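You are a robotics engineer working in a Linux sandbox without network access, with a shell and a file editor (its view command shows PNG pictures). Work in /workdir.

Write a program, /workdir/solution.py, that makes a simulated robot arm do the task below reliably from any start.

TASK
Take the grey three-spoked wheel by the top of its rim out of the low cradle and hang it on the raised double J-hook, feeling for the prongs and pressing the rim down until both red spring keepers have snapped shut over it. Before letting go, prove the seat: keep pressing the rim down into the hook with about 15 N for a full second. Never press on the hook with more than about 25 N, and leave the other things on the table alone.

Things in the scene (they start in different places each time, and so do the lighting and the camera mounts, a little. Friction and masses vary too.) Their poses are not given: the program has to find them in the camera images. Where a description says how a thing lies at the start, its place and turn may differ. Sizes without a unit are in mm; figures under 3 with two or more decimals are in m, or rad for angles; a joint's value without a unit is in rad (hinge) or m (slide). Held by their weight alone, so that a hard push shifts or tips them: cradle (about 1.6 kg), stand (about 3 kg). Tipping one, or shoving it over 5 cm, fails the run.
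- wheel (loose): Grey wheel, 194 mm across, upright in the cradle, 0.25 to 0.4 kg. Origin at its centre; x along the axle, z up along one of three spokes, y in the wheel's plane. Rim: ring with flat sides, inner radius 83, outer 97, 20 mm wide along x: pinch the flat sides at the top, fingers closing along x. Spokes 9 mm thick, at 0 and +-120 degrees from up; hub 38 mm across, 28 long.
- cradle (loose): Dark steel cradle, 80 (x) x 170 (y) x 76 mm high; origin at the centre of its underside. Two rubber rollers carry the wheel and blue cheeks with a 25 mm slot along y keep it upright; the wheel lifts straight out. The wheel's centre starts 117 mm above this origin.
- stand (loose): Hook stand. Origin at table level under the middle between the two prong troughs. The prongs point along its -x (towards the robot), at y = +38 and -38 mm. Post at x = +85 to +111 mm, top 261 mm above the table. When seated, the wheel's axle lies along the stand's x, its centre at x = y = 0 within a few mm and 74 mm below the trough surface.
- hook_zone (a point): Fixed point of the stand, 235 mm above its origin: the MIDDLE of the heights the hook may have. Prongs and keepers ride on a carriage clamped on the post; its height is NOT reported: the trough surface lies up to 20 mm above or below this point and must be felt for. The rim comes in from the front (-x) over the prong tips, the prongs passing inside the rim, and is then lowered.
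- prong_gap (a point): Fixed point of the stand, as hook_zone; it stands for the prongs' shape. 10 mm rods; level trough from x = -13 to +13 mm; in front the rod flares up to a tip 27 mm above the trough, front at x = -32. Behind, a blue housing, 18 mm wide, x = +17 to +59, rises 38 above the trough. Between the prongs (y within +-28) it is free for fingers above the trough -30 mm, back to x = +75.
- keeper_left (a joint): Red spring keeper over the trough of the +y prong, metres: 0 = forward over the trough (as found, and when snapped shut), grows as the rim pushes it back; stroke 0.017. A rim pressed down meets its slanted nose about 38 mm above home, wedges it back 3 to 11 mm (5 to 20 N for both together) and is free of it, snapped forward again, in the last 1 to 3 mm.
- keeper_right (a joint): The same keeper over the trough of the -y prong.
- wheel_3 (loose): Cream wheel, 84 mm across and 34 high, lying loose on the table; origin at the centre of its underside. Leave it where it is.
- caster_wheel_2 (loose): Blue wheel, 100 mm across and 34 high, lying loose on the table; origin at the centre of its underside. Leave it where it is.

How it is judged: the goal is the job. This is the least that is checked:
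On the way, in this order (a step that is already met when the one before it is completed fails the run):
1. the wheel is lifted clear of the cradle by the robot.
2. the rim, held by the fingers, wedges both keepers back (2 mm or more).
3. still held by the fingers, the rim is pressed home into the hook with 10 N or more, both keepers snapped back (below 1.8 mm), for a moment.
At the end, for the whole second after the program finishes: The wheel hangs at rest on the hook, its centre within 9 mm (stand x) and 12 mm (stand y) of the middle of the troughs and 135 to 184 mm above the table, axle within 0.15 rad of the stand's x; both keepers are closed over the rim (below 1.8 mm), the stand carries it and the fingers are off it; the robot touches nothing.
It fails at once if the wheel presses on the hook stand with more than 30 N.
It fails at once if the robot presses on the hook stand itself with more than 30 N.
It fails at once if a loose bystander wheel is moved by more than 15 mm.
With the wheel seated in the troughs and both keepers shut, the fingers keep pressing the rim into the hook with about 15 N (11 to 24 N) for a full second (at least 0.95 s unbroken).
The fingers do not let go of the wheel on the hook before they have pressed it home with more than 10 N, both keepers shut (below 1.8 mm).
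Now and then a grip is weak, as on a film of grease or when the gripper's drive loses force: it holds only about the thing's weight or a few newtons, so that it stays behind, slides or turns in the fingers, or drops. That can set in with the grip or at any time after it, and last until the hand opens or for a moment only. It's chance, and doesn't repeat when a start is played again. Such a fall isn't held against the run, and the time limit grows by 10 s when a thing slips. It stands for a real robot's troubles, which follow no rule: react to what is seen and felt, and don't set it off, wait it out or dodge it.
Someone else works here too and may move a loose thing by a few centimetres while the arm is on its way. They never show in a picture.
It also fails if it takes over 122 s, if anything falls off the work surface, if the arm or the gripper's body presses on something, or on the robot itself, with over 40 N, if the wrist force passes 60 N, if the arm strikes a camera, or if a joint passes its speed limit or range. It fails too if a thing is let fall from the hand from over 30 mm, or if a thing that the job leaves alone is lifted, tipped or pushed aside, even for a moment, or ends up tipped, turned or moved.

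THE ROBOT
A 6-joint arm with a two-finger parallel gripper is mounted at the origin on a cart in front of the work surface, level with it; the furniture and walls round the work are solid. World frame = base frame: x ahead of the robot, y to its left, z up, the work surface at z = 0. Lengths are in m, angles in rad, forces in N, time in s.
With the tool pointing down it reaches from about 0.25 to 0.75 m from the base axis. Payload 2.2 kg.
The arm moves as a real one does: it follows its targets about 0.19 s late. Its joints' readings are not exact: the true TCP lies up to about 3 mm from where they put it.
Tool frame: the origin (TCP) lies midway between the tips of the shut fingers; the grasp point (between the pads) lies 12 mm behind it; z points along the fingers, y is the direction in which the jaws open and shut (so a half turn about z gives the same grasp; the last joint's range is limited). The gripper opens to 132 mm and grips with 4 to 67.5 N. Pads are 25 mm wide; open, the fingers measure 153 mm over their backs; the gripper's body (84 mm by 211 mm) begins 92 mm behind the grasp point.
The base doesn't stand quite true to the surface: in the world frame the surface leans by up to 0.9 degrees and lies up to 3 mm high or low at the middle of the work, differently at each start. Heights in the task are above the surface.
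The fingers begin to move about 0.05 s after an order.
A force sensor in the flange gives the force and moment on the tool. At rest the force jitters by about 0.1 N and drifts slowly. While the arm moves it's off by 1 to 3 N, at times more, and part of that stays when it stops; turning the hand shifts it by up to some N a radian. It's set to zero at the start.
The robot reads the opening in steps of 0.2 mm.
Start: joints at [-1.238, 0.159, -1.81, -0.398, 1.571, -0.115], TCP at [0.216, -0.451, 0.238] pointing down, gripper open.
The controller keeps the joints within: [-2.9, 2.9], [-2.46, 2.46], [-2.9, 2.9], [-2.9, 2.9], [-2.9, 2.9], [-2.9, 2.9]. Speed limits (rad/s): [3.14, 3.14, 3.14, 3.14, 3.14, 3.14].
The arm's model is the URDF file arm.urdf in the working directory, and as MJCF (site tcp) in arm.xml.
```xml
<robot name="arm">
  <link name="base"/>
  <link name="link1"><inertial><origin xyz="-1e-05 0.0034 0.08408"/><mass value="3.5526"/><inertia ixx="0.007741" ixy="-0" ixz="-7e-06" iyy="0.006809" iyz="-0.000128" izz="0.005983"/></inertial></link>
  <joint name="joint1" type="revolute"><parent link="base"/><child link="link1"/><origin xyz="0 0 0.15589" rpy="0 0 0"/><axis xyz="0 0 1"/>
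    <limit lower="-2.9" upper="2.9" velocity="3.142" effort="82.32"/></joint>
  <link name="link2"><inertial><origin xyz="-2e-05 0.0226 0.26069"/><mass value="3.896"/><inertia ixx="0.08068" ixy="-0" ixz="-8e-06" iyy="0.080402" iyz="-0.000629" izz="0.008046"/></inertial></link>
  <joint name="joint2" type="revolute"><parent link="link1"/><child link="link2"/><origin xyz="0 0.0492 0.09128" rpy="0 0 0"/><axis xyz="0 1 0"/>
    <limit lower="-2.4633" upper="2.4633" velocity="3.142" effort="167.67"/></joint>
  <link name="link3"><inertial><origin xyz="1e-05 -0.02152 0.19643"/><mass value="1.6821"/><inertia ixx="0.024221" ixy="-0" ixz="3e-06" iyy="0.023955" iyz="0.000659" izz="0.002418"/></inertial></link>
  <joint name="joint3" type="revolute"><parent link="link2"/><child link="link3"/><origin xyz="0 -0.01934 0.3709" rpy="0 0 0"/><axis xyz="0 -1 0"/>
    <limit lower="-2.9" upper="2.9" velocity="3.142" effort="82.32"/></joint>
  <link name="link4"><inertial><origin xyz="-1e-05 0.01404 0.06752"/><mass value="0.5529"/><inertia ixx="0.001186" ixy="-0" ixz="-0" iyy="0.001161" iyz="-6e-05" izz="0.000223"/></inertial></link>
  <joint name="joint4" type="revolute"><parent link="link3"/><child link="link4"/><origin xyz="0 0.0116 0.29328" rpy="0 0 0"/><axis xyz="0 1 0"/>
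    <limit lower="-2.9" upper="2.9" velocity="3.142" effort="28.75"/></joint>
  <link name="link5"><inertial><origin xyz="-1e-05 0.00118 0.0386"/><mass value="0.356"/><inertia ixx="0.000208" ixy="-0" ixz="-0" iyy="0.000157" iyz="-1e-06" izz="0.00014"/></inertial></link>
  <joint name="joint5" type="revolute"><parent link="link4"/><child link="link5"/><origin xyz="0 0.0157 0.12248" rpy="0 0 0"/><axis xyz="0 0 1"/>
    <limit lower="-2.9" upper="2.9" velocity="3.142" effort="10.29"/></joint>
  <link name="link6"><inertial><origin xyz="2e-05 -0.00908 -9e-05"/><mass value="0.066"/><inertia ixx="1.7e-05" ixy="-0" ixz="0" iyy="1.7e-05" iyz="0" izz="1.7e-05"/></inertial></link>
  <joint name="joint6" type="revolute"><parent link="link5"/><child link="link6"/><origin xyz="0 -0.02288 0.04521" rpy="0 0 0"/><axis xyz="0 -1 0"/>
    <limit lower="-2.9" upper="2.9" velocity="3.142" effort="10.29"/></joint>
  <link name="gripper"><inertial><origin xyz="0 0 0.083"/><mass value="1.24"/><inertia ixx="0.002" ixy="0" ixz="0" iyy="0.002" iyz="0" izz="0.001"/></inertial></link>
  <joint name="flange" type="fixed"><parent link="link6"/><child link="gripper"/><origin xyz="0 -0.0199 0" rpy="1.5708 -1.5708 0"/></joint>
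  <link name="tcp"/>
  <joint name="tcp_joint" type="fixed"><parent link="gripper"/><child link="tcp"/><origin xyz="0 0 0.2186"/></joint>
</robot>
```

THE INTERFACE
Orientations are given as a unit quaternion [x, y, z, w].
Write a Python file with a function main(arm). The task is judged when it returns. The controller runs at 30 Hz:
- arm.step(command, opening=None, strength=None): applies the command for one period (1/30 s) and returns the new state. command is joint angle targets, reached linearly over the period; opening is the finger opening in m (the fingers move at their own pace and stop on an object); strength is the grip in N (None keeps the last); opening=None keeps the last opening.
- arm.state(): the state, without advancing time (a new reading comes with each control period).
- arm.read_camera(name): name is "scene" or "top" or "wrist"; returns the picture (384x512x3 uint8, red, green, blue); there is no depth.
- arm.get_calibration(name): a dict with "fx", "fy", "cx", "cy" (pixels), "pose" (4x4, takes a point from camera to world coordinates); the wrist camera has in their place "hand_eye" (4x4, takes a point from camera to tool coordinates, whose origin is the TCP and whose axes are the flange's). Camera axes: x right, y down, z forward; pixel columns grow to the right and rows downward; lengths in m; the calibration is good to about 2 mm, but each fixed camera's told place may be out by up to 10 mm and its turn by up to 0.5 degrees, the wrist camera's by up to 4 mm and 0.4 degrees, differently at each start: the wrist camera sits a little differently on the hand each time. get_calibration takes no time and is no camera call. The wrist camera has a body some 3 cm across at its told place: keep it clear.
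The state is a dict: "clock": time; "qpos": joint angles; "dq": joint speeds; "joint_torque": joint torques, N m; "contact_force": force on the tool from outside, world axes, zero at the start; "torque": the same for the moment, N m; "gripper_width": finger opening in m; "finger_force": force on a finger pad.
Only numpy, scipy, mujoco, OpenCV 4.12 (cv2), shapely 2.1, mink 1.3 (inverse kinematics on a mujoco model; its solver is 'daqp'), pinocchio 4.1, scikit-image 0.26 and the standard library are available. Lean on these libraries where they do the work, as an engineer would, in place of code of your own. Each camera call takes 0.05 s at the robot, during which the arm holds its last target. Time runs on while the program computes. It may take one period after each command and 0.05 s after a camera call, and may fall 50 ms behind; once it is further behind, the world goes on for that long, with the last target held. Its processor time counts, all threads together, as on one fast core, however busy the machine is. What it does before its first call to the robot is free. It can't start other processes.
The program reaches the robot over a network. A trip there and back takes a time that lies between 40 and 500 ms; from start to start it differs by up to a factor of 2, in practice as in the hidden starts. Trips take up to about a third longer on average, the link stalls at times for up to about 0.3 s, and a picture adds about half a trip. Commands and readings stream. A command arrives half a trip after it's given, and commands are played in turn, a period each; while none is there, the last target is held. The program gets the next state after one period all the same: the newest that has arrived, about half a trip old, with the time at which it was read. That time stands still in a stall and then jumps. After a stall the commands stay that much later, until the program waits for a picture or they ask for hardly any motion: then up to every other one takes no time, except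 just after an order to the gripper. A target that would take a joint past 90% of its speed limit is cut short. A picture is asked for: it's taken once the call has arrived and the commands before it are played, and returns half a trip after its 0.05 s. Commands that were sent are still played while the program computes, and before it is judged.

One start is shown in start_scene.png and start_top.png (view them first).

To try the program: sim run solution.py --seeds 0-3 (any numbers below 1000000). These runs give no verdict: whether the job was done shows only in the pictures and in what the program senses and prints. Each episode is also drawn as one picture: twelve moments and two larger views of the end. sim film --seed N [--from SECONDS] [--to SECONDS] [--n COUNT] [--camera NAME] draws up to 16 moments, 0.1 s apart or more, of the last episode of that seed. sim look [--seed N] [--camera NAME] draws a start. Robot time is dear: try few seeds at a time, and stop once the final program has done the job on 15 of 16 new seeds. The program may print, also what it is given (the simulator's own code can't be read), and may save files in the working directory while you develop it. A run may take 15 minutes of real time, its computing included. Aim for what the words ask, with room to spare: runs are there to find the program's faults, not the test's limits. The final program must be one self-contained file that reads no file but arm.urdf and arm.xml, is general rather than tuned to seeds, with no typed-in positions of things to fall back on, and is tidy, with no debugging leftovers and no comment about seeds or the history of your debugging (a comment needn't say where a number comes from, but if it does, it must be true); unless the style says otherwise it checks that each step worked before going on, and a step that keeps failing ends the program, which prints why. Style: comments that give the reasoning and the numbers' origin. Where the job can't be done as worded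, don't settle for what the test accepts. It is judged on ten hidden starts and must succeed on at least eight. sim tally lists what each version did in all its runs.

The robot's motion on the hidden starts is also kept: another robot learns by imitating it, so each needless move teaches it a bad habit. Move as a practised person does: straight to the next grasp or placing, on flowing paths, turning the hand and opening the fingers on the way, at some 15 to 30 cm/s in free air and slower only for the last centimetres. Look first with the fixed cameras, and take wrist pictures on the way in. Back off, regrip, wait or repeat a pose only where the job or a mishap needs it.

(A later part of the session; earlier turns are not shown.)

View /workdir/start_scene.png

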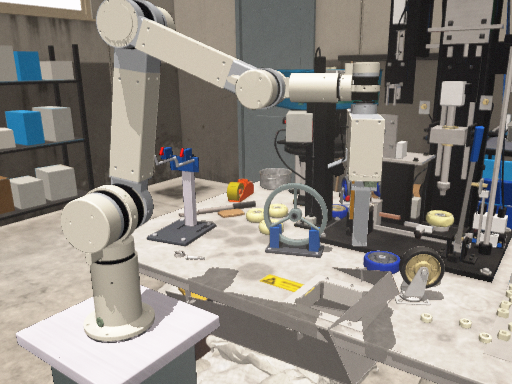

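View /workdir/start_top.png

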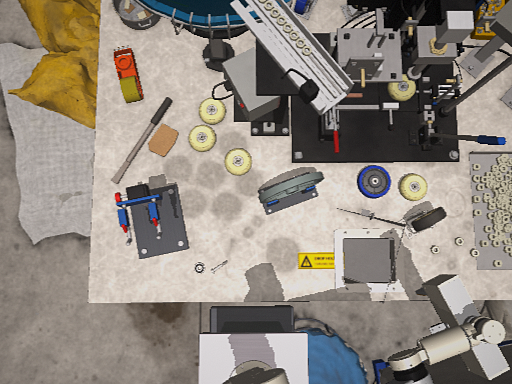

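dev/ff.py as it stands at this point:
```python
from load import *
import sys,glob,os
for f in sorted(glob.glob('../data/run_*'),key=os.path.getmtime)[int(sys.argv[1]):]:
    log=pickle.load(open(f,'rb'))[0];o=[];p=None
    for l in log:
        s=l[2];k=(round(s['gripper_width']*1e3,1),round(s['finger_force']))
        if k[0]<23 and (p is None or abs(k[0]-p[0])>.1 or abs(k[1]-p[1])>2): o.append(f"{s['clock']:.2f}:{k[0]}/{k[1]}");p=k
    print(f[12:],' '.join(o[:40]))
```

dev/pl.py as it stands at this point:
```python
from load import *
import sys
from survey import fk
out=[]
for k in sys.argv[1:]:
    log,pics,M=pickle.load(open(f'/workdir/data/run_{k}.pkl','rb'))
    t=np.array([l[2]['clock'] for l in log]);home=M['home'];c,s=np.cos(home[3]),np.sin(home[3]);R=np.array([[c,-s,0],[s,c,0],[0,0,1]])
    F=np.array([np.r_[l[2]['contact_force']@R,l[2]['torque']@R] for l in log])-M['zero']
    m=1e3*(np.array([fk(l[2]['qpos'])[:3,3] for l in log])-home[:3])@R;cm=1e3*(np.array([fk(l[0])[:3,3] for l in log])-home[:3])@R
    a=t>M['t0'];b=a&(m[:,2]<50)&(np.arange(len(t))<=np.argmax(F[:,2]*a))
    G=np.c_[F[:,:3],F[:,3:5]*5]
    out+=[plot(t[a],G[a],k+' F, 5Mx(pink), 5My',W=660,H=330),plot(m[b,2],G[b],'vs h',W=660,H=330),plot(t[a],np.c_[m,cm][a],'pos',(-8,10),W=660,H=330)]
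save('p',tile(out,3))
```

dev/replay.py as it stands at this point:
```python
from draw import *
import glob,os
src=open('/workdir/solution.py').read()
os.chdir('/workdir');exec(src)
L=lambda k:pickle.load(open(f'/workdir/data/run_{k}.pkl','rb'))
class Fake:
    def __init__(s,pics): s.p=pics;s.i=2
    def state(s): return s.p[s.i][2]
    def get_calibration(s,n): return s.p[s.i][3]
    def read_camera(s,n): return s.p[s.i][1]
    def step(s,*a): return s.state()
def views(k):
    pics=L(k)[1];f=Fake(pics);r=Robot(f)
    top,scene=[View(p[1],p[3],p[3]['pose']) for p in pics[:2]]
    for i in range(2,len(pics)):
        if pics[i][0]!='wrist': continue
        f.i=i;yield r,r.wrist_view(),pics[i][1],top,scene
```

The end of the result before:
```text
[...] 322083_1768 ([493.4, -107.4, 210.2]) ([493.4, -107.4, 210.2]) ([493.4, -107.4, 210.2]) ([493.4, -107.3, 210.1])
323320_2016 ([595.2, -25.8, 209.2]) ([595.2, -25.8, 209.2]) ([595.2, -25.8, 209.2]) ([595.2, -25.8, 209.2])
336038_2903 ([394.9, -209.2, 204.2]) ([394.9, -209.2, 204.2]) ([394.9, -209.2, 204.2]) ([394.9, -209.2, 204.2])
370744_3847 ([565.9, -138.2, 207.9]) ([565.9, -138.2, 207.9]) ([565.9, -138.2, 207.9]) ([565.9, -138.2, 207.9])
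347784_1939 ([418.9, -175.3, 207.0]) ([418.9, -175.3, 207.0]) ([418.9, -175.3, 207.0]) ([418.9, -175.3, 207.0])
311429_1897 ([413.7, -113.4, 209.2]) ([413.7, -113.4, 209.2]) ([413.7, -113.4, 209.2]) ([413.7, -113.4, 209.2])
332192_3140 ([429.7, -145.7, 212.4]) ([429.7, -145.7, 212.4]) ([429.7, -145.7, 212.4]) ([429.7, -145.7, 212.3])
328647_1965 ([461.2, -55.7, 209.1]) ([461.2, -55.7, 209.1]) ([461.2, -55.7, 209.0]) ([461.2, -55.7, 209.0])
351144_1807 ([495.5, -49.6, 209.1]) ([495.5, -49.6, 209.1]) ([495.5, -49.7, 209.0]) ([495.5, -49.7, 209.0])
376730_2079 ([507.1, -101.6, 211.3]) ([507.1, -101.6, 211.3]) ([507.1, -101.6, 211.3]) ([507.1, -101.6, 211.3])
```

```bash
cd /workdir; python3 -c "import ast;ast.parse(open('solution.py').read())" && wc -l solution.py; cat solution.py dev/wrap.py > dev/d.py; sim run dev/d.py --seeds 13,15,16,21 | grep -v drawn
```

```text
880 solution.py
seed 13: ran (25.65 s, 0.61 s of it while the program computed)
  peaks (forces smoothed over 0.04 s; joint_speed as a share of its limit): {'wrist_N': 15.02, 'joint_speed': 0.26}; upsets: ['stand was moved 32 mm at 10.3 s']
  printed:
      refine_cradle (([563.4, -138.2, -6.2], 0.04, 'shift', [-9.9, -7.5, -6.2], -0.04), [0.91, 0.95])
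      wheel_in_hand ([0.0, -0.2, -47.1], [0.73, 0.57])
      refine_hook (([536.6, 250.2, 223.4], 0.01, 'shift', [-5.4, -7.8, -11.6], 0.04), [0.82])
      wheel_in_hand ([-0.0, -0.2, -47.1], [0.59, 0.89])
      confirm_hook (None, [0.01])
    The hook is not where it was; looking again.
      wheel_in_hand ([0.0, -0.1, -46.9], [0.68, 0.58])
      refine_hook (([518.9, 223.1, 224.5], 0.02, 'shift', [-17.8, -27.1, 1.1], 0.0), [0.83])
      wheel_in_hand ([0.0, -0.2, -47.2], [0.59, 0.77])
      confirm_hook ([-0.8, -1.2, -1.3], [0.73])
      thread free
      press (True, 20.4, [2.7, 1.0, 2.1], [-2.7, 2.0, 17.0, 0.9, 0.5, 0.1])
      confirm_hook ([-2.0, -0.5, 1.4], [0.74])
      keepers_shut (True, [])
      press (True, 21.9, [2.8, 1.2, 2.1], [-2.7, 0.4, 18.6, 0.6, 0.5, 0.1])
      confirm_hook (None, [0.53])
    Stopped: the wheel is not to be seen on the hook.
    log 370744_2370 low-ff samples 1 [(22.45, 5.906262472271919)]
seed 15: ran (20.27 s, 0.58 s of it while the program computed)
  peaks (forces smoothed over 0.04 s; joint_speed as a share of its limit): {'wrist_N': 15.57, 'joint_speed': 0.37}
  printed:
      refine_cradle (([395.6, -207.4, -9.6], -0.15, 'shift', [3.6, -4.7, -9.6], -0.01), [0.92, 0.74, 0.69, 0.43, 0.48, 0.15])
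      wheel_in_hand ([0.0, -1.1, -71.1], [0.86, 0.92])
      refine_hook (([507.2, 142.5, 245.3], 0.24, 'shift', [1.2, -7.5, 10.3], 0.01), [0.89])
      wheel_in_hand ([0.0, -1.2, -70.7], [0.84, 0.88])
      confirm_hook ([-0.4, -2.2, -0.6], [0.84])
      thread free
      press (True, 15.4, [2.3, 1.8, 0.1], [-4.9, 1.7, 17.1, 0.7, 1.0, 0.1])
      confirm_hook ([-1.9, -0.6, -1.4], [0.8])
      keepers_shut (True, [])
      press (True, 16.8, [2.3, 1.8, 0.1], [-4.8, 1.7, 17.4, 0.7, 1.0, 0.1])
      confirm_hook ([-0.0, 0.9, 0.7], [0.67])
      keepers_shut (True, [0.8])
    Done: the wheel hangs on the hook with both keepers shut.
    log 336038_1854 low-ff samples 2 [(4.775, 1.8050631880760193)]
seed 16: ran (31.47 s, 0.72 s of it while the program computed)
  peaks (forces smoothed over 0.04 s; joint_speed as a share of its limit): {'wrist_N': 16.03, 'joint_speed': 0.3}; upsets: ['stand was moved 20 mm at 10.3 s']
  printed:
      refine_cradle (([428.6, -145.6, -1.6], -0.01, 'shift', [7.3, 6.4, -1.6], -0.04), [0.82, 0.91])
      wheel_in_hand ([0.0, 4.2, -71.3], [0.89, 0.96])
      refine_hook (([504.7, 280.7, 219.9], 0.3, 'shift', [10.7, 8.7, -15.1], -0.03), [0.86])
      wheel_in_hand ([0.0, 3.3, -71.4], [0.86, 0.91])
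      confirm_hook (None, [0.04])
    The hook is not where it was; looking again.
      wheel_in_hand ([0.0, 1.6, -73.7], [0.89, 0.98])
      refine_hook (([522.4, 274.2, 220.8], 0.3, 'shift', [17.7, -6.5, 0.9], -0.0), [0.9])
      wheel_in_hand ([0.0, 1.6, -73.5], [0.86, 0.93])
      confirm_hook ([0.4, -0.8, -1.7], [0.82])
      thread free
      press (False, 22.0, [0.1, -0.4, -8.0], [-1.2, -0.3, 7.0, -0.0, 0.3, 0.0])
      wheel_in_hand ([0.0, 3.3, -63.3], [0.67, 0.75])
    The fingers slide on the rim.
      press (True, 26.2, [2.0, 0.3, -13.1], [-3.7, -2.3, 17.8, -0.4, 0.9, -0.0])
      confirm_hook ([-1.8, -0.6, 3.5], [0.64])
      keepers_shut (True, [])
      press (True, 27.8, [2.2, 0.4, -13.1], [-3.6, -2.0, 16.8, -0.4, 0.9, 0.0])
      confirm_hook ([0.2, 0.6, 0.1], [0.69])
      keepers_shut (True, [0.83])
    Done: the wheel hangs on the hook with both keepers shut.
    log 332192_2954 low-ff samples 413 [(5.525, 1.5336120128631592)]
seed 21: ran (19.69 s, 0.47 s of it while the program computed)
  peaks (forces smoothed over 0.04 s; joint_speed as a share of its limit): {'wrist_N': 19.02, 'joint_speed': 0.35}
  printed:
      refine_cradle (([503.1, -101.9, -2.7], -0.35, 'shift', [-8.9, -8.6, -2.7], 0.0), [1.0, 0.91])
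      wheel_in_hand ([0.0, -1.5, -66.3], [1.0, 0.94])
      refine_hook (([472.4, 183.5, 254.1], 0.37, 'shift', [-11.6, -14.5, 19.1], -0.01), [0.77])
      wheel_in_hand ([0.0, -1.5, -66.1], [0.98, 0.95])
      confirm_hook ([-0.7, -1.1, -0.7], [0.76])
      thread free
      press (True, 15.8, [1.9, 1.3, 4.7], [-2.7, 0.5, 17.3, 0.6, 0.8, 0.0])
      confirm_hook ([-3.3, -0.5, -0.2], [0.71])
      keepers_shut (False, [])
    A keeper is still open; pressing harder.
      press (True, 17.1, [2.5, 1.8, 4.7], [-5.5, 2.1, 21.9, 0.8, 1.3, 0.0])
      press (True, 17.1, [2.5, 1.8, 4.6], [-5.5, 1.9, 22.2, 0.8, 1.3, 0.0])
      confirm_hook ([-3.7, -0.6, -0.4], [0.7])
      keepers_shut (False, [])
    A keeper is still open; pressing harder.
      press (True, 17.7, [2.5, 1.8, 4.7], [-5.4, 1.9, 22.2, 0.8, 1.3, 0.0])
      press (True, 17.9, [2.5, 1.8, 4.6], [-5.5, 2.1, 22.1, 0.8, 1.3, 0.0])
      confirm_hook ([-3.7, -0.6, -0.4], [0.67])
      keepers_shut (False, [])
    Stopped: a keeper does not snap shut.
    log 376730_1793 low-ff samples 0 []
4 run
```

```bash
cd /workdir/dev; python3 ff.py -4; python3 pl.py 376730_1793 376730_2079 332192_2954 370744_2370; cat > v6.py <<'E'
from replay import *
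import sys
ims=[]
for a in sys.argv[1:]:
    k,*n=a.split(',');V=[]
    for i,(r,v,im,top,scene) in enumerate(views(k)):
        if i==0: H=find_hook(top)
        else:
            if r.pose()[2]>.31 and r.holding(): H=refine_hook(v,H)
            T,s=fit(v,CARRIAGE,H,(.004,.004,.002,.002,.002,.01),(10,6,4,2,2))
            if str(i) in n: print(k,i,P(H),P(T),s);im=im.copy();im[v.hidden>0,0]+=30;ims.append(draw(im,v,[(KEEPERS+CARRIAGE,T)],3,1.5)[200:1000,:1000])
save('z',tile(ims,2))
E
OMP_NUM_THREADS=1 python3 v6.py 376730_1793,1,2,3 370744_2370,4,5,6
```

View /workdir/pics/z.png

View /workdir/pics/p.png

```text
376730_1793.pkl 5.19:19.6/51 5.23:19.4/50
336038_1854.pkl 4.78:20.9/2 4.82:19.6/50 17.38:20.4/0
370744_2370.pkl 5.53:21.7/0 5.56:19.0/50 22.45:19.2/6 22.48:22.2/0
332192_2954.pkl 5.53:20.9/2 5.56:19.4/50 5.77:19.6/37 5.84:19.6/34 6.26:19.4/34 6.30:19.6/34 11.93:19.8/34 19.79:19.6/34 20.83:19.4/34 21.25:19.2/34 21.79:19.0/34 23.95:19.0/50
376730_1793 1 [472.4 183.5 254.1  -0.1   1.3  21.3] [472.  183.2 254.6  -0.1   1.3  21.3] 0.8029556650246306
376730_1793 2 [472.4 183.5 254.1  -0.1   1.3  21.3] [471.9 182.  253.8  -0.1   1.3  21.3] 0.7619047619047619
376730_1793 3 [472.4 183.5 254.1  -0.1   1.3  21.3] [471.8 182.9 255.8  -0.1   1.3  21.5] 0.806282722513089
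370744_2370 4 [518.9 223.1 224.5   0.1   0.7   1. ] [518.  221.9 223.2   0.1   0.7   0.9] 0.7338709677419355
370744_2370 5 [518.9 223.1 224.5   0.1   0.7   1. ] [518.4 222.8 226.7   0.1   0.7   1.1] 0.8432432432432433
370744_2370 6 [518.9 223.1 224.5   0.1   0.7   1. ] [519.6 223.3 224.2   0.1   0.7   0.9] 0.7159763313609467
```

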